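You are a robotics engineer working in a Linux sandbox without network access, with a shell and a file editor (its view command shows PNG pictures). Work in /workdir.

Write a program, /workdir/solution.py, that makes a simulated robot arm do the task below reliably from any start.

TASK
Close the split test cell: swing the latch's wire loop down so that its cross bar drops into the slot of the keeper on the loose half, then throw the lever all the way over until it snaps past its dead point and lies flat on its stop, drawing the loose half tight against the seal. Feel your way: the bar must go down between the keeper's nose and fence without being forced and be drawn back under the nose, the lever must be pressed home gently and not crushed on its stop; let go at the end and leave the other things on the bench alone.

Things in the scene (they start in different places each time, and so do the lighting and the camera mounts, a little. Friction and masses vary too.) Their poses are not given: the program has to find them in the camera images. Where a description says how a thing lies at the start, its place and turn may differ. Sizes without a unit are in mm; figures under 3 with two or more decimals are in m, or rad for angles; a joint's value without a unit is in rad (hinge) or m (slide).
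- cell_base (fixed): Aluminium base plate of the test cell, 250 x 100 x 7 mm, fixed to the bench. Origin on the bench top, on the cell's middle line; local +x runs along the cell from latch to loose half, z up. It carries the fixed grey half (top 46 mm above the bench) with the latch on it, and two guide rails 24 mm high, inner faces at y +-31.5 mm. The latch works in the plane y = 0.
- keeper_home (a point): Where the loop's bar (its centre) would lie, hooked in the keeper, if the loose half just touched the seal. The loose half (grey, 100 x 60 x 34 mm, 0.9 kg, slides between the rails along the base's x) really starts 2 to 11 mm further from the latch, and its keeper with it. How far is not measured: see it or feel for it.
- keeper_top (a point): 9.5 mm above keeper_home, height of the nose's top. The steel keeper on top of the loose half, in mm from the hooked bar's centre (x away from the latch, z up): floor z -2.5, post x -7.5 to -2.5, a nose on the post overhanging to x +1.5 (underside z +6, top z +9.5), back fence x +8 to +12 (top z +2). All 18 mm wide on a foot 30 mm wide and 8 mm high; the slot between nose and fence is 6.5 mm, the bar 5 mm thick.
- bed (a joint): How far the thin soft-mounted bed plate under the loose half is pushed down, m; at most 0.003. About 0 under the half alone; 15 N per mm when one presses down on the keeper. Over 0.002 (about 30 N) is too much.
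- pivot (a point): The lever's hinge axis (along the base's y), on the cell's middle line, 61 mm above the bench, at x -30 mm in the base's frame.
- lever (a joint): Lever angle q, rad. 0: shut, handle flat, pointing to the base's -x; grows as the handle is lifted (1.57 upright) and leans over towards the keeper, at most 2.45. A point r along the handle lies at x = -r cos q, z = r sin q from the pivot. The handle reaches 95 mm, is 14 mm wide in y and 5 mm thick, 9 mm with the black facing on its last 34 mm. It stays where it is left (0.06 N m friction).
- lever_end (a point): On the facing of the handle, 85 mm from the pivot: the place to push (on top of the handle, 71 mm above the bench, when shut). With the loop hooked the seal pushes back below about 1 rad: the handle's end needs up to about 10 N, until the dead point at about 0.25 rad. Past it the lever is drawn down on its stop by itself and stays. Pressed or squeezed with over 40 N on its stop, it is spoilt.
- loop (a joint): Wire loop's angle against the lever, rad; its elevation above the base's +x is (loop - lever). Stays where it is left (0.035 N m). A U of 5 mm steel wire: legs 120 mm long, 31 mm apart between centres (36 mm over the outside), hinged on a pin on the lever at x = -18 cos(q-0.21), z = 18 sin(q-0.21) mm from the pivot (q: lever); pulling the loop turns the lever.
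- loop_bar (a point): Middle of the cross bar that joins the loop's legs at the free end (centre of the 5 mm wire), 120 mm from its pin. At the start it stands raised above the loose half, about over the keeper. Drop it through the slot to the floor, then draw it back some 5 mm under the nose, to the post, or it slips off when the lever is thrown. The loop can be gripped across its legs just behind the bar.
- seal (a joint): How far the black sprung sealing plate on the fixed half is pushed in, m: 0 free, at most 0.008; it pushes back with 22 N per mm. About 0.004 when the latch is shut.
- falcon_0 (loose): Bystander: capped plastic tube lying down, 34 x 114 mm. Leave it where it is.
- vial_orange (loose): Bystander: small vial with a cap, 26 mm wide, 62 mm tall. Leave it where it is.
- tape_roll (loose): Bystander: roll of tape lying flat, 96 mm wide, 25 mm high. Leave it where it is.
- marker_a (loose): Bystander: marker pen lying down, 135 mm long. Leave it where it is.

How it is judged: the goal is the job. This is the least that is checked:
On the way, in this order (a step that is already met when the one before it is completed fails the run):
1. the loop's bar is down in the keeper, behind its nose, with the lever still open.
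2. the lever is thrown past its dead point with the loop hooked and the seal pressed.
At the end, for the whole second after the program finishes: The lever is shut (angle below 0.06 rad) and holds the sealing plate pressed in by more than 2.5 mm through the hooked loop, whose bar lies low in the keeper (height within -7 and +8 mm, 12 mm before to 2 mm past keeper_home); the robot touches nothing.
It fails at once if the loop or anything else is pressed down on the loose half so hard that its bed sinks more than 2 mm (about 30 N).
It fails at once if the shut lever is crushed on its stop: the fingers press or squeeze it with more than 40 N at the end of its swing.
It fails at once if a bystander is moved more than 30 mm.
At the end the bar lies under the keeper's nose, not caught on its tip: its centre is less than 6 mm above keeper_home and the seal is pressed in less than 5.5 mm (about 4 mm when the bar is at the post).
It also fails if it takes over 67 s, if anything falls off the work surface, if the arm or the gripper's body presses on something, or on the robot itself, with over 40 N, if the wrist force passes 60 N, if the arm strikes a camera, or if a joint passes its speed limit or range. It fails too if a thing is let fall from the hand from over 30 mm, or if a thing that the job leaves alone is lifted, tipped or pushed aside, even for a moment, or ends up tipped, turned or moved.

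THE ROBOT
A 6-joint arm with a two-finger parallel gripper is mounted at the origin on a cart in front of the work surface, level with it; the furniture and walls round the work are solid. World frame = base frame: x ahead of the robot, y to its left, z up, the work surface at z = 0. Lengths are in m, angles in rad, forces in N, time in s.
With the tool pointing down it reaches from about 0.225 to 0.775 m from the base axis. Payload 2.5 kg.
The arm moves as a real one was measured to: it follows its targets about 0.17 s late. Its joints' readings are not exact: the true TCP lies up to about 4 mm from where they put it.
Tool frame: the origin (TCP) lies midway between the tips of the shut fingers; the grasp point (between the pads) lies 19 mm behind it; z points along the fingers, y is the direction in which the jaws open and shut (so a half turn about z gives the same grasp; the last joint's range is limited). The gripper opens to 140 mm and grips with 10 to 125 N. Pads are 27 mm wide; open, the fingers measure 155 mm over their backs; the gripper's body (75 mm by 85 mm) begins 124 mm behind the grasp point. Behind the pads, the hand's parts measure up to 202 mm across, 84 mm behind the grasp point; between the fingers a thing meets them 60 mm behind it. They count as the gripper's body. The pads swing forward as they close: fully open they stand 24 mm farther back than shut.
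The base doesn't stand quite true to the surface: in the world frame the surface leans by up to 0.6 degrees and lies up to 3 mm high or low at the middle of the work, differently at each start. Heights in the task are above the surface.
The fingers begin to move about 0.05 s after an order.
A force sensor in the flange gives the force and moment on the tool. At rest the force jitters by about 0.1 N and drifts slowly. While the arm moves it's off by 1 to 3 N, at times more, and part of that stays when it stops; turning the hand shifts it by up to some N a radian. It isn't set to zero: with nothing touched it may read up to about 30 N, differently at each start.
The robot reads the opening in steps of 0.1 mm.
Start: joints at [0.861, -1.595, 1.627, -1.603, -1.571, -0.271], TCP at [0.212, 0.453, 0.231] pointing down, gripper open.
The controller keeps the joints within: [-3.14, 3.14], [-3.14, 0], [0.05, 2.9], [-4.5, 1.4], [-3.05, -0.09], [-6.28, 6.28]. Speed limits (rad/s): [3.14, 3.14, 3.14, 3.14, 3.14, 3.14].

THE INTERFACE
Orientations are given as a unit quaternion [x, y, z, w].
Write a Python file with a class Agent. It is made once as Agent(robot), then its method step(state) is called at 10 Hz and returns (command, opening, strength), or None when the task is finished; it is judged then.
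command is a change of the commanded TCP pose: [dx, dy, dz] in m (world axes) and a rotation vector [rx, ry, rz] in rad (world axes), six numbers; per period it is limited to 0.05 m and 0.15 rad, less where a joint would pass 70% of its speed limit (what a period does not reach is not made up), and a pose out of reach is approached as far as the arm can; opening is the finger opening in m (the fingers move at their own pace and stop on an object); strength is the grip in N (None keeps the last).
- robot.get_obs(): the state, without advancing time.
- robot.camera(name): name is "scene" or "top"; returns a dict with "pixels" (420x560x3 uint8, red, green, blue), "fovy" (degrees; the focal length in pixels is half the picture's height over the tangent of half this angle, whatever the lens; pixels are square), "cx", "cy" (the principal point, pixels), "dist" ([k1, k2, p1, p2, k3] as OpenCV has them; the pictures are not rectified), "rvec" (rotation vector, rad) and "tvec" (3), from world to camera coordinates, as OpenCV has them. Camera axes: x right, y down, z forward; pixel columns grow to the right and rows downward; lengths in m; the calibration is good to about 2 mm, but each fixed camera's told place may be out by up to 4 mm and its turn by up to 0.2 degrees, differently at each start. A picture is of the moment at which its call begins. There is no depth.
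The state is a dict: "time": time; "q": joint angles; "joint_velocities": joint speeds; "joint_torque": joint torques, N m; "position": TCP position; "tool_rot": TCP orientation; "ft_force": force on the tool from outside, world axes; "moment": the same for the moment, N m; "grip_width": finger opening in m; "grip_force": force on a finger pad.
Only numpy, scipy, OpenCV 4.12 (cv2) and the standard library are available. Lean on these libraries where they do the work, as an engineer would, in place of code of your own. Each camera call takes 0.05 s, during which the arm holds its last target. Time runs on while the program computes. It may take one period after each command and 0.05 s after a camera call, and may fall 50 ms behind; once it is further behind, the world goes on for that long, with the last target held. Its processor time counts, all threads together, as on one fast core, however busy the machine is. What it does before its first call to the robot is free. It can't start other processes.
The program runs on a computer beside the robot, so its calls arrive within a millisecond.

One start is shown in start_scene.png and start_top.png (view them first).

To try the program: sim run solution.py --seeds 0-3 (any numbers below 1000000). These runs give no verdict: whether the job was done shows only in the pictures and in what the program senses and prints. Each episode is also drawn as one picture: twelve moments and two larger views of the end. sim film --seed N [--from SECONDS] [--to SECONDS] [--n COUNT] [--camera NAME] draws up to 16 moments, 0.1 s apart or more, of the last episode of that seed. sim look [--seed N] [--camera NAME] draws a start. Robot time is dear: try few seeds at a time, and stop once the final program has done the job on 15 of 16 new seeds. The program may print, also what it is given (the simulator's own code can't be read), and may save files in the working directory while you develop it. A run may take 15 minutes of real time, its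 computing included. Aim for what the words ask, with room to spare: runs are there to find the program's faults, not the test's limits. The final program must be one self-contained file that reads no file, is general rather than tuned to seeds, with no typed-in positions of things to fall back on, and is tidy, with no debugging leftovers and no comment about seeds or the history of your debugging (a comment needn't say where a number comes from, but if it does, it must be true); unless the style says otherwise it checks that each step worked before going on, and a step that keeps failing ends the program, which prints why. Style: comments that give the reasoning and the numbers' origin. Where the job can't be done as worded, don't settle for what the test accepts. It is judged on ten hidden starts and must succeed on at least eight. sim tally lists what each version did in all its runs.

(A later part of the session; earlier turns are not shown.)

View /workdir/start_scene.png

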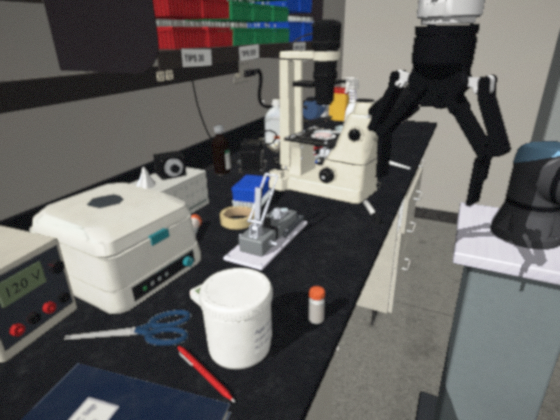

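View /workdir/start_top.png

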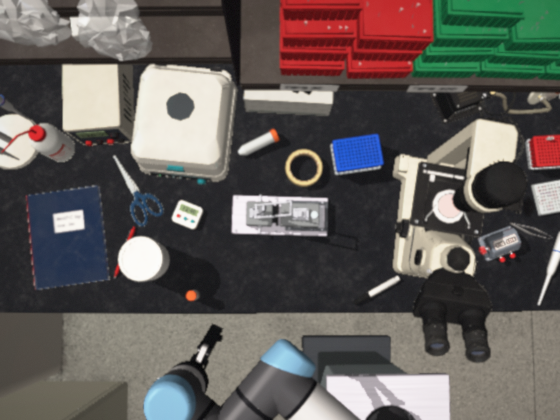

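```bash
cd /workdir; cat > head.py <<'E'
import cv2
import numpy as np
from scipy.ndimage import map_coordinates
from scipy.optimize import least_squares
from scipy.spatial.transform import Rotation

PLATE_X = (-95.0, 155.0)
PLATE_Y = 50.0
PLATE_TOP = 7.0
DT=0.1
X, Y, Z = np.eye(3)
class Failed(Exception): pass

class View:
    def __init__(self, shot):
        self.gray = shot["pixels"].mean(axis=2)
        f = self.gray.shape[0] / 2 / np.tan(np.radians(shot["fovy"]) / 2)
        self.lens = np.array([[f, 0, shot["cx"]], [0, f, shot["cy"]], [0, 0, 1]])
        self.shot = shot
        self.eye = -1000 * Rotation.from_rotvec(shot["rvec"]).inv().apply(shot["tvec"])

    def brightness(self, points):
        s = self.shot
        uv = cv2.projectPoints(points.reshape(-1, 3) / 1000, s["rvec"], s["tvec"], self.lens, s["dist"])[0][:, 0]
        return map_coordinates(self.gray, uv.T[::-1], order=1, mode="nearest").reshape(points.shape[:-1])

def to_world(pose, points):
    c, s = np.cos(pose[2]), np.sin(pose[2])
    return np.asarray(points) @ np.array([[c, s, 0], [-s, c, 0], [0, 0, 1]]) + [pose[0], pose[1], 0]

def search_plate(view):
    grid, half = 4.0, 44
    xs, ys = np.arange(50, 950, grid), np.arange(-600, 800, grid)
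    gx, gy = np.meshgrid(xs, ys)
    bench = view.brightness(np.stack([gx, gy, np.full_like(gx, PLATE_TOP)], -1)).astype(np.float32)
    u, v = np.meshgrid(*2 * [np.arange(-half, half + 1) * grid])
    best = (-np.inf, None)
    for yaw in np.radians(np.arange(0, 360, 4)):
        x, y = u * np.cos(yaw) + v * np.sin(yaw), abs(v * np.cos(yaw) - u * np.sin(yaw))
        outside = np.maximum(np.maximum(PLATE_X[0] - x, x - PLATE_X[1]), y - PLATE_Y)
        bare = (outside < 0) & ((y > 40) | (x < -65))
        ring = (outside > 0) & (outside < 12)
        template = (bare / bare.sum() - 1.5 * ring / ring.sum()).astype(np.float32)
        _, score, _, (i, j) = cv2.minMaxLoc(cv2.matchTemplate(bench, template, cv2.TM_CCORR))
        if score > best[0]:
            best = (score, np.array([xs[i + half], ys[j + half], yaw]))
    return best

def fit_plate(view, pose, edge_z):
    sides = [([x, s * PLATE_Y, edge_z], s * Y) for x in np.linspace(PLATE_X[0] + 7, PLATE_X[1] - 7, 40) for s in (-1, 1)]
    end = [([PLATE_X[0], y, edge_z], -X) for y in np.linspace(7 - PLATE_Y, PLATE_Y - 7, 24)]
    points, normals = map(np.array, zip(*sides, *end))
    jacobian = np.c_[normals[:, :2], np.cross(points, normals)[:, 2]]
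    for span in (16, 8, 6):
        d = np.linspace(-span, span, 41)
        fall = -np.gradient(view.brightness(to_world(pose, points[:, None] + normals[:, None] * d[:, None])), axis=1)
        sharpness = fall.max(axis=1)
        weight = np.clip(fall - sharpness[:, None] / 2, 0, None) + 1e-9
        offset = weight @ d / weight.sum(axis=1) - 1.0
        seen = sharpness > 0.4 * np.percentile(sharpness, 75)
        fit = least_squares(lambda p: (jacobian @ p - offset)[seen], np.zeros(3), loss="soft_l1", f_scale=0.5)
        pose = np.r_[to_world(pose, [*fit.x[:2], 0])[:2], pose[2] + fit.x[2]]
    return pose, np.median(abs(fit.fun))
E
cat > t1.py <<'E'
from head import *
import pickle,time
P=pickle.load(open('data/poses.pkl','rb'))
for k in range(12):
    d=pickle.load(open(f'data/g{k}.pkl','rb'));t0=time.process_time()
    t,s=View(d['top'][0]),View(d['scene'][0]);sc,p0=search_plate(t);p,r=fit_plate(t,p0,7);ps,r2=fit_plate(s,p,5)
    o=P[k][0]*[1e3,1e3,1];o[:2]=to_world(o,[-30,0,0])[:2]
    loc=lambda a:np.r_[to_world([0,0,-p[2]],[*(a-p)[:2],0])[:2],(a-p)[2]*1e3].round(1)
    print(k,round(sc),p.round(2),loc(p0),loc(o),loc(ps),round(r,2),round(r2,2),round(time.process_time()-t0,2))
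E
python3 t1.py
cat head.py > e1.py; cat >> e1.py <<'E'
import pickle,glob
PIVOT=np.array([-30.,0,61])
def pin(q): return PIVOT+18*np.array([-np.cos(q-.21),0,np.sin(q-.21)])
def along(e): return np.array([np.cos(e),0,np.sin(e)])
def up(e): return np.array([-np.sin(e),0,np.cos(e)])
class Agent:
    def __init__(s,robot):
        s.robot=robot;s.job=s.run();s.log=[];s.tag='';s.opening=140;s.strength=10;s.pose=None;s.pics={}
    def step(s,st):
        s.st=st
        if s.pose is not None:
            s.p=s.R.inv().apply(st['position']*1000-s.o);s.f=s.R.inv().apply(st['ft_force']);s.w=st['grip_width']*1000
            s.log.append((s.tag,st['time'],*s.c,s.tilt,*s.p,*(s.f-s.f0),s.w,st['grip_force'],*s.R.inv().apply(st['moment'])))
        try: c=next(s.job)
        except StopIteration:
            pickle.dump((s.log,s.pics),open('/workdir/data/log.pkl','wb'));return None
        return c,s.opening/1000,s.strength
    def send(s,c,tilt,rot=None):
        if rot is None: rot=s.R*Rotation.from_rotvec(-tilt*Y)*s.down
        cmd=np.r_[s.R.apply(c-s.c)/1000,(rot*s.rot.inv()).as_rotvec()]
        s.c=np.array(c,float);s.tilt=tilt;s.rot=rot
        yield cmd
    def wait(s,n):
        for _ in range(n): yield np.zeros(6)
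    def move(s,c,tilt,T):
        c0,r0,t0=s.c,s.rot,s.tilt;rv=(s.R*Rotation.from_rotvec(-tilt*Y)*s.down*r0.inv()).as_rotvec();n=round(T/DT)
        for i in range(1,n+1):
            a=(1-np.cos(np.pi*i/n))/2
            yield from s.send(c0+a*(c-c0),t0+a*(tilt-t0),Rotation.from_rotvec(a*rv)*r0)
    def guard(s,d,v,dist,thr):
        c0=s.c
        while (s.c-c0)@d<dist and -(s.f-s.f0)@d<thr: yield from s.send(s.c+d*v*DT,s.tilt)
    def pic(s,n): s.pics[n]=[s.robot.camera(c) for c in('scene','top')]
    def run(s):
        t=View(s.robot.camera('top'));pose,_=fit_plate(t,search_plate(t)[1],7)
        s.pose=pose;s.R=Rotation.from_rotvec(pose[2]*Z);s.o=np.r_[pose[:2],0];s.down=Rotation.from_rotvec(np.pi*Y)
        s.c=s.R.inv().apply(s.st['position']*1000-s.o);s.rot=Rotation.from_quat(s.st['tool_rot']);s.tilt=0;s.f0=s.R.inv().apply(s.st['ft_force'])
        s.opening=20;s.tag='go'
        sw=lambda e:pin(1.85)+115*along(e)+2.5*up(e)
        yield from s.move(sw(1.15)+30*Z,.5,2.5)
        yield from s.move(sw(1.15),.5,.6)
        s.tag='sweep';n=25
        for i in range(1,n+1):
            a=(1-np.cos(np.pi*i/n))/2;e=1.15+a*(.03-1.15)
            yield from s.send(sw(e),.5+a*(.03-.5))
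        yield from s.wait(5);s.pic('swept')
        s.tag='open';yield from s.move(s.c+4*Z,s.tilt,.3);s.opening=64
        yield from s.wait(5)
        yield from s.move(pin(1.85)+95*along(.03)-8*up(.03),.03,.8);yield from s.wait(5);s.f0=s.f
        s.tag='close';s.opening=25;yield from s.wait(10)
        s.tag='centre'
        for i in range(12): yield from s.send(s.c+Y*np.clip(.05*(s.f-s.f0)[1],-1,1),s.tilt)
        s.strength=40;yield from s.wait(5);s.pic('grip')
        s.tag='stop';yield from s.guard(along(.0),6,22,14);yield from s.wait(5);s.pic('stop')
        xs=s.p[0]
        s.tag='back';yield from s.move(s.c+X*(xs-21.5-s.c[0]),s.tilt,1.5);yield from s.wait(5);s.f0=s.f0*[1,1,0]+s.f*Z
        s.tag='nose'
        for i in range(60):
            if (s.f-s.f0)[2]>5: break
            yield from s.send(s.c-.35*Z,s.tilt-.35/95)
        yield from s.wait(6);s.pic('nose')
        s.tag='up';yield from s.move(s.c+3*Z,s.tilt,1);yield from s.wait(4)
E
sim run e1.py --seeds 0-0
cat > pl.py <<'E'
import pickle,sys,numpy as np,cv2
L,P=pickle.load(open(sys.argv[1],'rb'))
tags=sys.argv[2:] 
for r in L:
    if not tags or r[0] in tags: print('%-6s %5.1f c %6.1f %5.1f %6.1f %5.2f p %6.2f %5.2f %6.2f f %5.1f %5.1f %5.1f w %5.1f g %4.1f m %5.2f %5.2f %5.2f'%r)
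E
python3 pl.py data/log.pkl
```

```text
0 125 [555.7  235.28   4.37] [-0.1 -1.8 27.4] [ 0.3 -0.   0.2] [  4.1  -7.  -10.2] 0.23 0.23 0.7
1 125 [507.49 187.67   5.03] [-0.8 -1.3  1.1] [-0.4 -0.   0.2] [-3.5  3.   0.1] 0.18 0.29 0.26
2 128 [561.32 220.71   4.77] [  0.7   0.6 -24.3] [ 0.1 -0.  -0.1] [-6.9  1.3 -6.1] 0.3 0.36 0.24
3 120 [489.71 305.15   4.43] [  1.    0.6 -27.2] [-0.1 -0.   0.1] [ -8.9 -11.5  -9.5] 0.15 0.28 0.22
4 126 [450.22 262.05   4.42] [  2.    0.4 -17.1] [ 0.1 -0.   0.1] [4.1 8.7 6.6] 0.12 0.25 0.26
5 125 [544.17 206.21   4.56] [ -2.    1.5 -21.6] [-0.2  0.  -0. ] [-2.4  4.5 -4.6] 0.23 0.24 0.25
6 106 [509.24 275.2    4.63] [ -0.9   0.7 -18.7] [0.2 0.  0.1] [ 1.3  4.4 -4.9] 0.23 0.32 0.35
7 129 [517.12 198.04   4.52] [-2.1  0.5 17.3] [ 0.1 -0.   0.4] [ -1.5  -7.2 -14.2] 0.21 0.26 0.34
8 117 [462.66 306.52   4.91] [ -1.6  -0.4 -26.2] [ 0.3 -0.   0. ] [-1.1  4.4  3.1] 0.27 0.56 0.38
9 124 [490.91 278.2    4.9 ] [ -1.9  -0.6 -17.4] [ 0.1  0.  -0.3] [-5.8 -8.   4.3] 0.23 0.35 0.41
10 118 [480.78 287.62   4.47] [-0.7  1.1  2.8] [-0.1 -0.   0.3] [ 2.  -0.4 -5.3] 0.12 0.28 0.38
11 115 [468.45 315.51   4.38] [-1.   1.3 16.1] [-0.4  0.   0.2] [ -9.4  -2.2 -13.4] 0.23 0.64 0.39
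seed 0: ran (22.5 s, 0.15 s of it while the program computed)
  peaks (forces smoothed over 0.04 s; joint_speed as a share of its limit): {'wrist_N': 23.31, 'joint_speed': 0.15}
seed 0 drawn, picture: /workdir/pics/film_13_0.png
1 run
go       0.3 c  -89.4 -394.7  231.1  0.00 p -89.78 -396.08 231.20 f   0.2  -0.3  -0.3 w 130.1 g  0.0 m  0.11  0.18 -0.06
go       0.4 c  -88.2 -390.0  230.9  0.01 p -89.46 -395.00 231.15 f   0.1  -0.6   0.3 w 105.2 g  0.0 m  0.08  0.20 -0.03
go       0.5 c  -86.1 -382.3  230.6  0.02 p -88.59 -391.69 231.03 f   0.1  -0.8  -0.5 w  80.2 g  0.0 m  0.06  0.20 -0.05
go       0.6 c  -83.3 -371.7  230.2  0.03 p -86.99 -385.62 230.78 f   0.2  -1.2  -0.6 w  55.2 g  0.0 m  0.05  0.23 -0.05
go       0.7 c  -79.7 -358.4  229.6  0.05 p -84.67 -376.68 230.37 f   0.1  -2.0  -0.5 w  30.1 g  0.0 m  0.05  0.25 -0.06
go       0.8 c  -75.5 -342.5  229.0  0.07 p -81.60 -364.95 229.93 f  -0.5  -1.7  -0.4 w  20.0 g  0.0 m  0.06  0.29 -0.07
go       0.9 c  -70.7 -324.4  228.3  0.09 p -77.85 -350.58 229.35 f   0.1  -1.3  -0.8 w  20.0 g  0.0 m  0.07  0.32 -0.06
go       1.0 c  -65.3 -304.3  227.4  0.12 p -73.46 -333.82 228.66 f  -0.4  -1.0  -1.4 w  20.0 g  0.0 m  0.05  0.37 -0.07
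go       1.1 c  -59.5 -282.5  226.5  0.14 p -68.51 -314.92 227.89 f  -0.2  -1.0  -1.1 w  20.0 g  0.0 m  0.07  0.43 -0.07
go       1.2 c  -53.3 -259.3  225.6  0.17 p -63.05 -294.18 227.06 f  -1.4  -0.3  -1.5 w  20.0 g  0.0 m  0.11  0.50 -0.06
go       1.3 c  -46.9 -235.2  224.6  0.20 p -57.18 -271.94 226.16 f   0.6  -2.1  -1.0 w  20.0 g  0.0 m  0.08  0.55 -0.07
go       1.4 c  -40.3 -210.6  223.6  0.23 p -50.97 -248.52 225.22 f  -1.7  -1.5  -1.8 w  20.0 g  0.0 m  0.10  0.61 -0.06
go       1.5 c  -33.6 -185.7  222.6  0.27 p -44.54 -224.32 224.24 f  -1.2  -1.3  -1.5 w  20.0 g  0.0 m  0.09  0.70 -0.06
go       1.6 c  -27.0 -161.0  221.5  0.30 p -37.98 -199.71 223.25 f  -1.2  -1.3  -1.8 w  20.0 g  0.0 m  0.12  0.75 -0.07
go       1.7 c  -20.6 -136.9  220.6  0.33 p -31.39 -175.07 222.25 f   0.5  -1.1  -1.8 w  20.0 g  0.0 m  0.12  0.81 -0.06
go       1.8 c  -14.4 -113.8  219.6  0.36 p -24.88 -150.78 221.26 f   0.4  -1.3  -2.1 w  20.0 g  0.0 m  0.16  0.87 -0.04
go       1.9 c   -8.6 -92.0  218.7  0.38 p -18.56 -127.25 220.30 f   0.4  -0.2  -1.9 w  20.0 g  0.0 m  0.16  0.90 -0.03
go       2.0 c   -3.2 -71.8  217.9  0.41 p -12.52 -104.83 219.37 f   0.6  -1.1  -2.1 w  20.0 g  0.0 m  0.13  1.02 -0.05
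go       2.1 c    1.6 -53.7  217.1  0.43 p  -6.86 -83.88 218.50 f   0.7  -1.2  -1.9 w  20.0 g  0.0 m  0.15  1.07 -0.06
go       2.2 c    5.8 -37.8  216.5  0.45 p  -1.68 -64.73 217.69 f   0.9  -2.1  -2.3 w  20.0 g  0.0 m  0.14  1.11 -0.05
go       2.3 c    9.4 -24.5  216.0  0.47 p   2.94 -47.69 216.95 f  -0.4  -1.5  -2.0 w  20.0 g  0.0 m  0.13  1.17 -0.04
go       2.4 c   12.2 -13.9  215.5  0.48 p   6.92 -33.03 216.31 f   0.4  -1.0  -3.2 w  20.0 g  0.0 m  0.17  1.20 -0.04
go       2.5 c   14.3  -6.2  215.2  0.49 p  10.20 -20.97 215.77 f   1.1  -0.9  -3.1 w  20.0 g  0.0 m  0.18  1.23 -0.01
go       2.6 c   15.5  -1.6  215.0  0.50 p  12.74 -11.69 215.35 f   1.0  -0.8  -2.9 w  20.0 g  0.0 m  0.18  1.27 -0.04
go       2.7 c   15.9   0.0  214.9  0.50 p  14.47 -5.37 215.11 f   0.5  -1.1  -3.5 w  20.0 g  0.0 m  0.16  1.26 -0.02
go       2.8 c   15.9   0.0  212.9  0.50 p  15.41 -1.92 214.76 f   0.8  -0.5  -2.9 w  20.0 g  0.0 m  0.16  1.26 -0.04
go       2.9 c   15.9   0.0  207.4  0.50 p  15.74 -0.55 213.36 f   1.0  -0.4  -2.1 w  20.0 g  0.0 m  0.13  1.25 -0.04
go       3.0 c   15.9   0.0  199.9  0.50 p  15.84 -0.11 209.56 f   1.6  -0.6  -2.0 w  20.0 g  0.0 m  0.14  1.26 -0.05
go       3.1 c   15.9   0.0  192.4  0.50 p  15.87  0.02 203.57 f   0.0  -0.4  -2.0 w  20.0 g  0.0 m  0.14  1.27 -0.04
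go       3.2 c   15.9   0.0  187.0  0.50 p  15.90  0.02 196.69 f   1.5  -1.0  -2.3 w  20.0 g  0.0 m  0.12  1.28 -0.05
go       3.3 c   15.9   0.0  184.9  0.50 p  15.95 -0.02 190.70 f   1.0  -0.9  -2.9 w  20.0 g  0.0 m  0.10  1.29 -0.06
sweep    3.4 c   16.4   0.0  184.7  0.50 p  16.00 -0.04 187.03 f   1.2  -1.3  -2.3 w  20.0 g  0.0 m  0.10  1.28 -0.05
sweep    3.5 c   17.8   0.0  184.1  0.49 p  16.31 -0.04 185.40 f   0.2  -1.4  -2.3 w  20.0 g  0.0 m  0.09  1.31 -0.06
sweep    3.6 c   20.1   0.0  183.1  0.48 p  17.27 -0.01 184.50 f   0.6  -1.7  -2.9 w  20.0 g  0.0 m  0.11  1.28 -0.05
sweep    3.7 c   23.2   0.0  181.6  0.47 p  19.04  0.01 183.54 f   0.4  -1.1  -2.6 w  20.0 g  0.0 m  0.12  1.28 -0.05
sweep    3.8 c   27.0   0.0  179.6  0.46 p  21.66  0.02 182.24 f   0.7  -0.6  -2.3 w  20.0 g  0.0 m  0.12  1.25 -0.06
sweep    3.9 c   31.5   0.0  177.0  0.44 p  25.03  0.04 180.49 f   0.7  -0.5  -2.9 w  20.0 g  0.0 m  0.14  1.23 -0.05
sweep    4.0 c   36.4   0.0  173.8  0.41 p  29.09  0.06 178.21 f  -0.3  -2.0  -2.3 w  20.0 g  0.0 m  0.11  1.20 -0.06
sweep    4.1 c   41.7   0.0  169.9  0.39 p  33.71  0.08 175.35 f   0.6  -0.6  -2.2 w  20.0 g  0.0 m  0.12  1.14 -0.05
sweep    4.2 c   47.1   0.0  165.4  0.37 p  38.76  0.09 171.85 f   0.2  -0.5  -1.4 w  20.0 g  0.0 m  0.12  1.11 -0.06
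sweep    4.3 c   52.6   0.0  160.2  0.34 p  44.07  0.11 167.72 f   0.2  -0.3  -2.1 w  20.0 g  0.0 m  0.16  1.05 -0.07
sweep    4.4 c   58.0   0.0  154.5  0.31 p  49.49  0.12 162.95 f   0.3  -1.7  -1.8 w  20.0 g  0.0 m  0.12  0.98 -0.06
sweep    4.5 c   63.0   0.0  148.3  0.28 p  54.86  0.12 157.57 f   0.3  -0.4  -1.3 w  20.0 g  0.1 m  0.12  0.92 -0.05
sweep    4.6 c   67.7   0.0  141.7  0.25 p  60.03  0.12 151.65 f  -0.5  -0.6  -1.3 w  20.0 g  0.1 m  0.11  0.92 -0.06
sweep    4.7 c   71.8   0.0  134.8  0.22 p  64.87  0.11 145.27 f   0.2  -1.0  -0.5 w  20.0 g  0.1 m  0.13  0.84 -0.04
sweep    4.8 c   75.4   0.0  127.8  0.19 p  69.26  0.11 138.59 f   0.1  -1.1  -1.6 w  20.0 g  0.1 m  0.10  0.78 -0.05
sweep    4.9 c   78.3   0.0  120.9  0.16 p  73.14  0.09 131.71 f  -0.0  -0.5  -0.9 w  20.0 g  0.1 m  0.10  0.69 -0.06
sweep    5.0 c   80.7   0.0  114.2  0.14 p  76.45  0.08 124.81 f   0.3  -0.7  -0.7 w  20.0 g  0.1 m  0.10  0.62 -0.06
sweep    5.1 c   82.6   0.0  107.9  0.12 p  79.17  0.06 118.06 f   0.3  -1.7  -1.2 w  20.0 g  0.1 m  0.08  0.57 -0.07
sweep    5.2 c   83.9   0.0  102.2  0.09 p  81.33  0.05 111.61 f   0.8  -0.9  -1.0 w  20.0 g  0.1 m  0.12  0.50 -0.06
sweep    5.3 c   84.8   0.0   97.1  0.07 p  82.97  0.04 105.63 f  -0.5  -0.1  -1.2 w  20.0 g  0.1 m  0.11  0.49 -0.06
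sweep    5.4 c   85.4   0.0   92.8  0.06 p  84.17  0.02 100.23 f  -0.3  -1.3  -1.2 w  20.0 g  0.1 m  0.12  0.43 -0.05
sweep    5.5 c   85.8   0.0   89.4  0.05 p  85.00  0.01  95.54 f   0.5  -1.1  -0.8 w  20.0 g  0.1 m  0.11  0.37 -0.06
sweep    5.6 c   86.0   0.0   86.9  0.04 p  85.53 -0.00  91.67 f   0.2  -1.3  -0.1 w  20.0 g  0.1 m  0.10  0.36 -0.06
sweep    5.7 c   86.1   0.0   85.4  0.03 p  85.85 -0.01  88.68 f   0.3  -0.9  -0.3 w  20.0 g  0.1 m  0.13  0.33 -0.05
sweep    5.8 c   86.1   0.0   84.9  0.03 p  86.03 -0.01  86.64 f  -0.3  -0.9  -0.3 w  20.0 g  0.1 m  0.11  0.33 -0.06
sweep    5.9 c   86.1   0.0   84.9  0.03 p  86.11  0.00  85.55 f   0.0  -0.5   0.2 w  20.0 g  0.1 m  0.13  0.29 -0.04
sweep    6.0 c   86.1   0.0   84.9  0.03 p  86.12  0.01  85.12 f  -0.5  -0.1   0.3 w  20.0 g  0.1 m  0.14  0.31 -0.06
sweep    6.1 c   86.1   0.0   84.9  0.03 p  86.12  0.02  84.99 f  -0.7  -0.8   0.1 w  20.0 g  0.1 m  0.11  0.30 -0.06
sweep    6.2 c   86.1   0.0   84.9  0.03 p  86.11  0.02  84.94 f  -0.5  -0.6   0.0 w  20.0 g  0.1 m  0.13  0.30 -0.06
sweep    6.3 c   86.1   0.0   84.9  0.03 p  86.11  0.02  84.93 f  -0.3  -0.7  -0.1 w  20.0 g  0.1 m  0.12  0.29 -0.06
open     6.5 c   86.1   0.0   85.9  0.03 p  86.12 -0.00  84.99 f  -0.5  -0.7  -0.3 w  20.0 g  0.0 m  0.11  0.28 -0.05
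open     6.6 c   86.1   0.0   87.9  0.03 p  86.14 -0.03  85.60 f   0.0  -0.6  -0.4 w  20.0 g  0.0 m  0.11  0.27 -0.06
open     6.7 c   86.1   0.0   88.9  0.03 p  86.13 -0.01  86.94 f  -0.7  -0.6  -0.4 w  20.0 g  0.0 m  0.10  0.29 -0.06
open     6.8 c   86.1   0.0   88.9  0.03 p  86.11  0.02  88.14 f  -0.3  -1.4  -0.4 w  29.9 g  0.0 m  0.09  0.27 -0.07
open     6.9 c   86.1   0.0   88.9  0.03 p  86.11  0.02  88.67 f   0.1  -1.5  -0.2 w  54.8 g  0.0 m  0.09  0.29 -0.07
open     7.0 c   86.1   0.0   88.9  0.03 p  86.11  0.01  88.84 f  -0.8  -1.6  -0.8 w  64.0 g  0.0 m  0.09  0.28 -0.06
open     7.1 c   86.1   0.0   88.9  0.03 p  86.11  0.00  88.89 f  -0.6  -1.5  -0.9 w  64.0 g  0.0 m  0.08  0.28 -0.06
open     7.2 c   86.1   0.0   88.9  0.03 p  86.12 -0.00  88.90 f  -0.6  -1.4  -1.1 w  64.0 g  0.0 m  0.08  0.26 -0.06
open     7.3 c   85.4   0.0   88.3  0.03 p  86.01 -0.03  88.86 f  -0.3  -1.3  -0.9 w  64.0 g  0.0 m  0.10  0.27 -0.06
open     7.4 c   83.2   0.0   86.7  0.03 p  85.50  0.02  88.47 f   0.2  -1.0  -0.3 w  64.0 g  0.0 m  0.11  0.25 -0.06
open     7.5 c   80.0   0.0   84.2  0.03 p  84.01  0.04  87.34 f   0.3  -0.5  -0.1 w  64.0 g  0.0 m  0.13  0.25 -0.06
open     7.6 c   76.3   0.0   81.4  0.03 p  81.48  0.05  85.40 f  -0.0  -0.5  -0.5 w  64.0 g  0.0 m  0.13  0.26 -0.07
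open     7.7 c   72.5   0.0   78.5  0.03 p  78.21  0.04  82.87 f  -0.0  -0.8  -0.5 w  64.0 g  0.0 m  0.11  0.26 -0.08
open     7.8 c   69.3   0.0   76.0  0.03 p  74.65  0.02  80.12 f  -0.5  -0.6  -0.3 w  64.0 g  0.0 m  0.11  0.28 -0.05
open     7.9 c   67.2   0.0   74.4  0.03 p  71.35  0.00  77.57 f  -0.3  -0.9   0.0 w  64.0 g  0.0 m  0.12  0.28 -0.07
open     8.0 c   66.4   0.0   73.8  0.03 p  68.80 -0.03  75.58 f   0.3  -1.1  -0.1 w  64.0 g  0.0 m  0.09  0.28 -0.06
open     8.1 c   66.4   0.0   73.8  0.03 p  67.32 -0.04  74.44 f  -0.7  -0.5   0.1 w  64.0 g  0.0 m  0.12  0.28 -0.05
open     8.2 c   66.4   0.0   73.8  0.03 p  66.73 -0.03  73.99 f   0.2  -0.5  -0.1 w  64.0 g  0.0 m  0.13  0.28 -0.04
open     8.3 c   66.4   0.0   73.8  0.03 p  66.53 -0.01  73.86 f   0.2  -0.5  -0.1 w  64.0 g  0.0 m  0.10  0.27 -0.06
open     8.4 c   66.4   0.0   73.8  0.03 p  66.47 -0.01  73.82 f   0.6  -0.8   0.1 w  64.0 g  0.0 m  0.09  0.27 -0.05
open     8.5 c   66.4   0.0   73.8  0.03 p  66.45 -0.00  73.82 f   0.1  -0.6   0.2 w  64.0 g  0.0 m  0.09  0.26 -0.07
close    8.6 c   66.4   0.0   73.8  0.03 p  66.44  0.00  73.82 f   0.3  -0.2   0.1 w  54.1 g  0.0 m  0.09  0.26 -0.04
close    8.7 c   66.4   0.0   73.8  0.03 p  66.57 -2.35  72.84 f   2.0 -20.5   0.5 w  35.8 g 10.0 m -6.72 -0.22 -0.15
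close    8.8 c   66.4   0.0   73.8  0.03 p  66.54 -2.72  72.63 f   2.3 -18.2   0.9 w  35.4 g  9.8 m -6.10 -0.39 -0.15
close    8.9 c   66.4   0.0   73.8  0.03 p  66.53 -2.73  72.63 f   2.4 -18.6   0.6 w  35.4 g  9.8 m -6.09 -0.42 -0.13
close    9.0 c   66.4   0.0   73.8  0.03 p  66.55 -2.72  72.63 f   2.3 -18.4   0.7 w  35.4 g  9.8 m -6.11 -0.44 -0.14
close    9.1 c   66.4   0.0   73.8  0.03 p  66.55 -2.72  72.63 f   2.0 -18.5   0.9 w  35.4 g  9.8 m -6.09 -0.45 -0.15
close    9.2 c   66.4   0.0   73.8  0.03 p  66.55 -2.72  72.63 f   2.4 -18.4   0.7 w  35.4 g  9.8 m -6.11 -0.44 -0.14
close    9.3 c   66.4   0.0   73.8  0.03 p  66.55 -2.72  72.63 f   2.5 -18.2   0.9 w  35.4 g  9.8 m -6.10 -0.44 -0.14
close    9.4 c   66.4   0.0   73.8  0.03 p  66.55 -2.72  72.63 f   2.4 -18.0   0.7 w  35.4 g  9.8 m -6.08 -0.44 -0.15
close    9.5 c   66.4   0.0   73.8  0.03 p  66.55 -2.72  72.63 f   2.5 -18.6   0.6 w  35.4 g  9.8 m -6.10 -0.44 -0.15
centre   9.6 c   66.4  -0.9   73.8  0.03 p  66.54 -2.78  72.63 f   2.4 -17.7   0.9 w  35.4 g  9.8 m -5.94 -0.41 -0.16
centre   9.7 c   66.4  -1.8   73.8  0.03 p  66.54 -3.05  72.71 f   2.6 -15.4   0.4 w  35.3 g  9.8 m -5.13 -0.35 -0.15
centre   9.8 c   66.4  -2.6   73.8  0.03 p  66.55 -3.38  72.89 f   2.1 -12.4  -0.1 w  35.3 g  9.8 m -4.09 -0.31 -0.18
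centre   9.9 c   66.4  -3.2   73.8  0.03 p  66.56 -3.69  73.09 f   2.0  -9.6  -0.0 w  35.3 g  9.8 m -3.08 -0.25 -0.20
centre  10.0 c   66.4  -3.7   73.8  0.03 p  66.57 -3.96  73.26 f   2.2  -6.5  -0.2 w  35.3 g  9.8 m -2.18 -0.22 -0.21
centre  10.1 c   66.4  -4.0   73.8  0.03 p  66.58 -4.17  73.40 f   1.9  -4.7  -0.1 w  35.3 g  9.8 m -1.48 -0.15 -0.23
centre  10.2 c   66.4  -4.2   73.8  0.03 p  66.58 -4.33  73.50 f   1.5  -3.1  -0.5 w  35.3 g  9.8 m -0.95 -0.06 -0.22
centre  10.3 c   66.4  -4.4   73.8  0.03 p  66.58 -4.45  73.58 f   1.6  -1.7  -0.4 w  35.3 g  9.8 m -0.59 -0.09 -0.24
centre  10.4 c   66.4  -4.5   73.8  0.03 p  66.58 -4.53  73.63 f   1.2  -1.2  -0.7 w  35.3 g  9.8 m -0.32 -0.06 -0.25
centre  10.5 c   66.4  -4.5   73.8  0.03 p  66.59 -4.58  73.67 f   0.9  -0.6  -0.5 w  35.3 g  9.8 m -0.17 -0.04 -0.27
centre  10.6 c   66.4  -4.6   73.8  0.03 p  66.58 -4.61  73.70 f   0.8   0.1  -0.3 w  35.3 g  9.8 m -0.05 -0.04 -0.26
centre  10.7 c   66.4  -4.6   73.8  0.03 p  66.59 -4.62  73.71 f   0.9   0.1  -0.8 w  35.3 g  9.8 m -0.02 -0.03 -0.25
centre  10.8 c   66.4  -4.6   73.8  0.03 p  66.57 -4.62  73.74 f   1.1  -0.3  -0.4 w  32.8 g 47.4 m -0.07 -0.03 -0.27
centre  10.9 c   66.4  -4.6   73.8  0.03 p  66.57 -4.63  73.74 f   0.9  -0.2   0.1 w  32.8 g 47.4 m -0.04 -0.03 -0.27
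centre  11.0 c   66.4  -4.6   73.8  0.03 p  66.58 -4.62  73.74 f   1.0   0.0  -0.5 w  32.8 g 47.4 m -0.04 -0.01 -0.25
centre  11.1 c   66.4  -4.6   73.8  0.03 p  66.57 -4.63  73.74 f   1.5  -0.1  -0.1 w  32.8 g 47.4 m -0.05 -0.02 -0.26
centre  11.2 c   66.4  -4.6   73.8  0.03 p  66.57 -4.63  73.74 f   1.1  -0.1  -0.1 w  32.8 g 47.4 m -0.04 -0.00 -0.28
stop    11.4 c   67.0  -4.6   73.8  0.03 p  66.63 -4.59  73.75 f   0.9  -0.3   0.2 w  32.8 g 47.4 m -0.01  0.14 -0.27
stop    11.5 c   67.6  -4.6   73.8  0.03 p  66.75 -4.59  73.79 f  -1.6  -0.1  -0.8 w  32.8 g 47.4 m  0.07  0.82 -0.28
stop    11.6 c   68.2  -4.6   73.8  0.03 p  66.87 -4.59  73.87 f  -4.6   0.1  -0.9 w  32.8 g 47.4 m  0.18  1.87 -0.29
stop    11.7 c   68.8  -4.6   73.8  0.03 p  67.30 -4.60  73.89 f  -4.8   0.5  -1.4 w  32.8 g 47.3 m  0.23  1.92 -0.30
stop    11.8 c   69.4  -4.6   73.8  0.03 p  67.88 -4.60  73.88 f  -5.4   0.9  -1.2 w  32.8 g 47.3 m  0.26  1.92 -0.32
stop    11.9 c   70.0  -4.6   73.8  0.03 p  68.48 -4.61  73.88 f  -5.3   1.2  -1.9 w  32.8 g 47.3 m  0.29  1.92 -0.32
stop    12.0 c   70.6  -4.6   73.8  0.03 p  69.08 -4.60  73.87 f  -5.4   1.0  -2.0 w  32.8 g 47.3 m  0.33  1.91 -0.31
stop    12.1 c   71.2  -4.6   73.8  0.03 p  69.68 -4.60  73.86 f  -5.2   0.9  -2.5 w  32.8 g 47.3 m  0.35  1.94 -0.32
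stop    12.2 c   71.8  -4.6   73.8  0.03 p  70.28 -4.61  73.85 f  -5.7   1.1  -2.3 w  32.8 g 47.3 m  0.39  1.96 -0.31
stop    12.3 c   72.4  -4.6   73.8  0.03 p  70.88 -4.61  73.83 f  -6.1   0.3  -3.0 w  32.8 g 47.2 m  0.41  1.99 -0.32
stop    12.4 c   73.0  -4.6   73.8  0.03 p  71.47 -4.61  73.82 f  -6.2   0.2  -2.7 w  32.8 g 47.2 m  0.45  2.03 -0.31
stop    12.5 c   73.6  -4.6   73.8  0.03 p  72.06 -4.61  73.80 f  -6.7   1.2  -2.9 w  32.8 g 47.2 m  0.48  2.09 -0.32
stop    12.6 c   74.2  -4.6   73.8  0.03 p  72.65 -4.62  73.78 f  -7.1   1.6  -3.3 w  32.8 g 47.2 m  0.56  2.15 -0.34
stop    12.7 c   74.8  -4.6   73.8  0.03 p  73.23 -4.62  73.77 f  -7.4   1.4  -4.0 w  32.8 g 47.1 m  0.60  2.25 -0.33
stop    12.8 c   75.4  -4.6   73.8  0.03 p  73.80 -4.63  73.75 f  -8.2   1.4  -4.2 w  32.8 g 47.1 m  0.67  2.35 -0.35
stop    12.9 c   76.0  -4.6   73.8  0.03 p  74.36 -4.64  73.73 f  -8.4   1.7  -4.6 w  32.8 g 47.0 m  0.72  2.46 -0.33
stop    13.0 c   76.6  -4.6   73.8  0.03 p  74.92 -4.65  73.71 f  -8.5   2.3  -5.3 w  32.8 g 47.0 m  0.80  2.62 -0.35
stop    13.1 c   77.2  -4.6   73.8  0.03 p  75.46 -4.65  73.69 f  -9.5   2.3  -6.1 w  32.8 g 47.0 m  0.89  2.80 -0.35
stop    13.2 c   77.8  -4.6   73.8  0.03 p  75.99 -4.67  73.67 f -10.1   2.5  -5.9 w  32.8 g 46.9 m  0.95  3.01 -0.35
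stop    13.3 c   78.4  -4.6   73.8  0.03 p  76.51 -4.68  73.65 f -10.1   2.7  -7.6 w  32.8 g 46.9 m  1.06  3.24 -0.36
stop    13.4 c   79.0  -4.6   73.8  0.03 p  76.80 -4.69  73.68 f -13.8   2.3  -7.3 w  32.8 g 46.8 m  1.12  4.39 -0.36
stop    13.5 c   79.6  -4.6   73.8  0.03 p  76.94 -4.70  73.76 f -17.5   2.5  -7.8 w  32.8 g 46.8 m  1.19  5.56 -0.38
stop    13.6 c   79.6  -4.6   73.8  0.03 p  77.06 -4.70  73.85 f -20.1   2.5  -7.6 w  32.8 g 46.8 m  1.25  6.52 -0.39
stop    13.7 c   79.6  -4.6   73.8  0.03 p  77.10 -4.71  73.89 f -21.5   3.1  -8.0 w  32.8 g 46.8 m  1.30  6.90 -0.37
stop    13.8 c   79.6  -4.6   73.8  0.03 p  77.12 -4.71  73.90 f -21.6   2.9  -8.0 w  32.8 g 46.8 m  1.32  7.00 -0.39
stop    13.9 c   79.6  -4.6   73.8  0.03 p  77.12 -4.72  73.90 f -21.8   3.1  -7.9 w  32.8 g 46.8 m  1.34  7.04 -0.42
stop    14.0 c   79.6  -4.6   73.8  0.03 p  77.12 -4.71  73.90 f -22.1   3.3  -8.1 w  32.8 g 46.8 m  1.33  7.04 -0.40
back    14.2 c   79.4  -4.6   73.8  0.03 p  77.10 -4.73  73.91 f -21.9   3.2  -8.0 w  32.8 g 46.8 m  1.31  6.98 -0.40
back    14.3 c   78.6  -4.6   73.8  0.03 p  77.00 -4.75  73.89 f -20.6   2.7  -7.4 w  32.8 g 46.8 m  1.20  6.55 -0.37
back    14.4 c   77.3  -4.6   73.8  0.03 p  76.84 -4.72  73.85 f -16.3   2.6  -6.9 w  32.8 g 46.9 m  1.05  5.23 -0.37
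back    14.5 c   75.7  -4.6   73.8  0.03 p  76.57 -4.71  73.75 f -10.0   1.7  -5.7 w  32.8 g 46.9 m  0.90  3.08 -0.34
back    14.6 c   73.6  -4.6   73.8  0.03 p  76.19 -4.68  73.58 f  -1.0   1.1  -4.8 w  32.8 g 47.0 m  0.66  0.13 -0.29
back    14.7 c   71.3  -4.6   73.8  0.03 p  75.60 -4.66  73.38 f   7.4   0.4  -3.8 w  32.8 g 47.1 m  0.36 -2.42 -0.26
back    14.8 c   68.9  -4.6   73.8  0.03 p  73.72 -4.63  73.40 f   8.6  -0.5  -1.9 w  32.8 g 47.3 m  0.04 -2.59 -0.24
back    14.9 c   66.4  -4.6   73.8  0.03 p  71.35 -4.63  73.49 f   8.9  -1.4  -0.4 w  32.8 g 47.5 m -0.25 -2.45 -0.22
back    15.0 c   63.9  -4.6   73.8  0.03 p  68.80 -4.63  73.58 f   8.2  -2.1   0.3 w  32.8 g 47.5 m -0.43 -2.20 -0.22
back    15.1 c   61.6  -4.6   73.8  0.03 p  66.24 -4.63  73.65 f   6.9  -2.2   1.8 w  32.8 g 47.6 m -0.53 -1.97 -0.21
back    15.2 c   59.6  -4.6   73.8  0.03 p  63.80 -4.64  73.68 f   7.5  -2.2   1.6 w  32.8 g 47.6 m -0.52 -1.78 -0.21
back    15.3 c   57.9  -4.6   73.8  0.03 p  61.61 -4.65  73.67 f   6.8  -1.6   0.7 w  32.8 g 47.6 m -0.46 -1.68 -0.24
back    15.4 c   56.7  -4.6   73.8  0.03 p  59.77 -4.67  73.63 f   6.6  -1.8  -0.1 w  32.8 g 47.5 m -0.39 -1.68 -0.23
back    15.5 c   55.9  -4.6   73.8  0.03 p  58.34 -4.66  73.59 f   6.8  -1.3  -0.8 w  32.8 g 47.4 m -0.24 -1.76 -0.25
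back    15.6 c   55.6  -4.6   73.8  0.03 p  57.37 -4.68  73.53 f   7.3  -0.9  -1.2 w  32.8 g 47.4 m -0.17 -1.83 -0.25
back    15.7 c   55.6  -4.6   73.8  0.03 p  56.84 -4.69  73.49 f   6.4  -0.8  -1.6 w  32.8 g 47.4 m -0.12 -1.86 -0.24
back    15.8 c   55.6  -4.6   73.8  0.03 p  56.63 -4.68  73.48 f   6.2  -0.8  -2.1 w  32.8 g 47.3 m -0.11 -1.88 -0.25
back    15.9 c   55.6  -4.6   73.8  0.03 p  56.56 -4.69  73.48 f   6.3  -0.6  -2.1 w  32.8 g 47.3 m -0.10 -1.89 -0.25
back    16.0 c   55.6  -4.6   73.8  0.03 p  56.54 -4.68  73.48 f   6.1  -0.5  -2.0 w  32.8 g 47.3 m -0.09 -1.89 -0.25
back    16.1 c   55.6  -4.6   73.8  0.03 p  56.54 -4.68  73.47 f   5.9  -0.4  -1.7 w  32.8 g 47.3 m -0.09 -1.90 -0.25
nose    16.2 c   55.6  -4.6   73.5  0.03 p  56.56 -4.64  73.45 f   6.4  -0.6  -0.5 w  32.8 g 47.3 m -0.07 -1.90 -0.23
nose    16.3 c   55.6  -4.6   73.1  0.02 p  56.53 -4.66  73.25 f   6.4  -0.4  -0.5 w  32.8 g 47.3 m -0.02 -1.89 -0.24
nose    16.4 c   55.6  -4.6   72.8  0.02 p  56.51 -4.66  72.95 f   6.6  -1.3  -0.2 w  32.8 g 47.3 m -0.04 -1.85 -0.25
nose    16.5 c   55.6  -4.6   72.4  0.02 p  56.49 -4.66  72.62 f   5.5  -0.6  -0.4 w  32.8 g 47.3 m -0.02 -1.78 -0.25
nose    16.6 c   55.6  -4.6   72.1  0.01 p  56.46 -4.67  72.28 f   5.5  -0.6   0.1 w  32.8 g 47.3 m -0.02 -1.70 -0.25
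nose    16.7 c   55.6  -4.6   71.7  0.01 p  56.44 -4.66  71.94 f   5.1  -1.1  -0.3 w  32.8 g 47.3 m -0.04 -1.64 -0.25
nose    16.8 c   55.6  -4.6   71.4  0.00 p  56.41 -4.66  71.60 f   4.8  -0.6  -0.2 w  32.8 g 47.3 m -0.01 -1.59 -0.27
nose    16.9 c   55.6  -4.6   71.0  0.00 p  56.38 -4.67  71.25 f   4.5  -0.2  -0.1 w  32.8 g 47.3 m  0.01 -1.53 -0.26
nose    17.0 c   55.6  -4.6   70.7 -0.00 p  56.35 -4.67  70.90 f   5.0  -0.4   0.0 w  32.8 g 47.3 m  0.00 -1.48 -0.24
nose    17.1 c   55.6  -4.6   70.3 -0.01 p  56.33 -4.67  70.55 f   4.0  -0.3   0.4 w  32.8 g 47.3 m  0.03 -1.38 -0.25
nose    17.2 c   55.6  -4.6   70.0 -0.01 p  56.30 -4.67  70.21 f   4.4  -0.3   0.2 w  32.8 g 47.3 m  0.02 -1.35 -0.26
nose    17.3 c   55.6  -4.6   69.6 -0.01 p  56.26 -4.67  69.87 f   4.3  -0.7  -0.0 w  32.8 g 47.3 m  0.03 -1.27 -0.25
nose    17.4 c   55.6  -4.6   69.3 -0.02 p  56.23 -4.66  69.52 f   4.3  -0.7   0.2 w  32.8 g 47.3 m  0.04 -1.21 -0.26
nose    17.5 c   55.6  -4.6   68.9 -0.02 p  56.20 -4.67  69.18 f   4.5  -0.6  -0.2 w  32.8 g 47.3 m  0.03 -1.16 -0.25
nose    17.6 c   55.6  -4.6   68.6 -0.03 p  56.16 -4.66  68.83 f   4.1  -0.6  -1.1 w  32.8 g 47.3 m  0.06 -1.07 -0.26
nose    17.7 c   55.6  -4.6   68.2 -0.03 p  56.13 -4.66  68.49 f   3.3  -0.9  -0.6 w  32.8 g 47.3 m  0.06 -0.97 -0.24
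nose    17.8 c   55.6  -4.6   67.9 -0.03 p  56.09 -4.67  68.15 f   2.3  -1.1  -0.1 w  32.8 g 47.3 m  0.06 -0.89 -0.26
nose    17.9 c   55.6  -4.6   67.5 -0.04 p  56.06 -4.67  67.81 f   2.0  -1.0  -0.3 w  32.8 g 47.3 m  0.06 -0.79 -0.26
nose    18.0 c   55.6  -4.6   67.2 -0.04 p  56.02 -4.66  67.47 f   1.6  -0.6   0.4 w  32.8 g 47.3 m  0.07 -0.71 -0.27
nose    18.1 c   55.6  -4.6   66.8 -0.04 p  55.98 -4.66  67.13 f   1.7  -0.1   0.3 w  32.8 g 47.3 m  0.09 -0.60 -0.27
nose    18.2 c   55.6  -4.6   66.5 -0.05 p  55.94 -4.66  66.79 f   1.3  -0.4  -0.2 w  32.8 g 47.3 m  0.08 -0.52 -0.29
nose    18.3 c   55.6  -4.6   66.1 -0.05 p  55.90 -4.66  66.44 f   1.1   0.6   0.2 w  32.8 g 47.3 m  0.11 -0.44 -0.27
nose    18.4 c   55.6  -4.6   65.8 -0.05 p  55.86 -4.66  66.11 f   0.9   0.2   0.1 w  32.8 g 47.3 m  0.11 -0.34 -0.27
nose    18.5 c   55.6  -4.6   65.4 -0.06 p  55.82 -4.66  65.77 f   1.0  -0.0   0.6 w  32.8 g 47.3 m  0.13 -0.25 -0.29
nose    18.6 c   55.6  -4.6   65.1 -0.06 p  55.77 -4.66  65.43 f   0.3  -0.4   0.9 w  32.8 g 47.3 m  0.15 -0.15 -0.29
nose    18.7 c   55.6  -4.6   64.7 -0.07 p  55.73 -4.66  65.09 f  -0.2   0.1   0.2 w  32.8 g 47.3 m  0.14 -0.05 -0.29
nose    18.8 c   55.6  -4.6   64.4 -0.07 p  55.68 -4.67  64.75 f  -0.8  -0.4  -0.2 w  32.8 g 47.3 m  0.14  0.06 -0.29
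nose    18.9 c   55.6  -4.6   64.0 -0.07 p  55.64 -4.66  64.42 f  -0.9   0.3   0.0 w  32.8 g 47.3 m  0.16  0.16 -0.30
nose    19.0 c   55.6  -4.6   63.7 -0.08 p  55.59 -4.64  64.15 f   0.2  -0.6   2.9 w  32.8 g 47.4 m -0.14  0.08 -0.24
nose    19.1 c   55.6  -4.6   63.3 -0.08 p  55.55 -4.59  63.96 f  -0.2  -1.2   5.7 w  32.8 g 47.7 m -0.48 -0.04 -0.21
nose    19.2 c   55.6  -4.6   63.3 -0.08 p  55.52 -4.55  63.80 f   0.1  -2.2   8.0 w  32.8 g 47.9 m -0.75 -0.08 -0.18
nose    19.3 c   55.6  -4.6   63.3 -0.08 p  55.50 -4.54  63.74 f   0.1  -3.2   8.8 w  32.8 g 48.0 m -0.89 -0.13 -0.17
nose    19.4 c   55.6  -4.6   63.3 -0.08 p  55.49 -4.53  63.73 f   0.6  -3.2   8.8 w  32.8 g 48.0 m -0.92 -0.17 -0.18
nose    19.5 c   55.6  -4.6   63.3 -0.08 p  55.48 -4.53  63.72 f   0.2  -3.1   8.9 w  32.8 g 48.0 m -0.90 -0.18 -0.16
nose    19.6 c   55.6  -4.6   63.3 -0.08 p  55.48 -4.53  63.72 f   0.0  -2.8   9.0 w  32.8 g 48.0 m -0.90 -0.18 -0.17
nose    19.7 c   55.6  -4.6   63.3 -0.08 p  55.48 -4.53  63.72 f   0.0  -2.8   8.4 w  32.8 g 48.0 m -0.91 -0.19 -0.17
up      19.9 c   55.6  -4.6   63.4 -0.08 p  55.49 -4.53  63.72 f   0.0  -3.2   8.7 w  32.8 g 48.0 m -0.89 -0.17 -0.17
up      20.0 c   55.6  -4.6   63.6 -0.08 p  55.48 -4.53  63.74 f  -0.3  -2.5   7.9 w  32.8 g 47.9 m -0.76 -0.12 -0.17
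up      20.1 c   55.6  -4.6   63.9 -0.08 p  55.49 -4.55  63.83 f  -0.5  -2.2   6.5 w  32.8 g 47.8 m -0.57 -0.03 -0.21
up      20.2 c   55.6  -4.6   64.3 -0.08 p  55.51 -4.57  63.98 f  -1.2  -0.7   4.0 w  32.8 g 47.6 m -0.22  0.11 -0.23
up      20.3 c   55.6  -4.6   64.8 -0.08 p  55.54 -4.64  64.16 f  -1.9  -0.2   1.0 w  32.8 g 47.3 m  0.09  0.23 -0.30
up      20.4 c   55.6  -4.6   65.3 -0.08 p  55.57 -4.73  64.38 f  -2.3   0.5  -2.3 w  32.8 g 47.0 m  0.39  0.38 -0.35
up      20.5 c   55.6  -4.6   65.7 -0.08 p  55.60 -4.74  64.73 f  -2.6   1.5  -3.0 w  32.8 g 47.0 m  0.48  0.32 -0.37
up      20.6 c   55.6  -4.6   66.0 -0.08 p  55.63 -4.75  65.11 f  -2.7   1.8  -3.4 w  32.8 g 46.9 m  0.55  0.29 -0.36
up      20.7 c   55.6  -4.6   66.2 -0.08 p  55.65 -4.76  65.43 f  -3.0   1.7  -4.3 w  32.8 g 46.9 m  0.61  0.26 -0.37
up      20.8 c   55.6  -4.6   66.3 -0.08 p  55.66 -4.74  65.69 f  -3.0   2.0  -4.3 w  32.8 g 46.9 m  0.71  0.27 -0.40
up      20.9 c   55.6  -4.6   66.3 -0.08 p  55.66 -4.74  65.83 f  -3.1   2.0  -4.6 w  32.8 g 46.8 m  0.76  0.25 -0.39
up      21.0 c   55.6  -4.6   66.3 -0.08 p  55.67 -4.74  65.87 f  -2.9   1.7  -4.5 w  32.8 g 46.8 m  0.76  0.27 -0.41
up      21.1 c   55.6  -4.6   66.3 -0.08 p  55.67 -4.75  65.89 f  -3.2   1.6  -4.3 w  32.8 g 46.8 m  0.77  0.26 -0.40
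up      21.2 c   55.6  -4.6   66.3 -0.08 p  55.67 -4.74  65.90 f  -3.4   1.8  -4.6 w  32.8 g 46.8 m  0.77  0.27 -0.40
```

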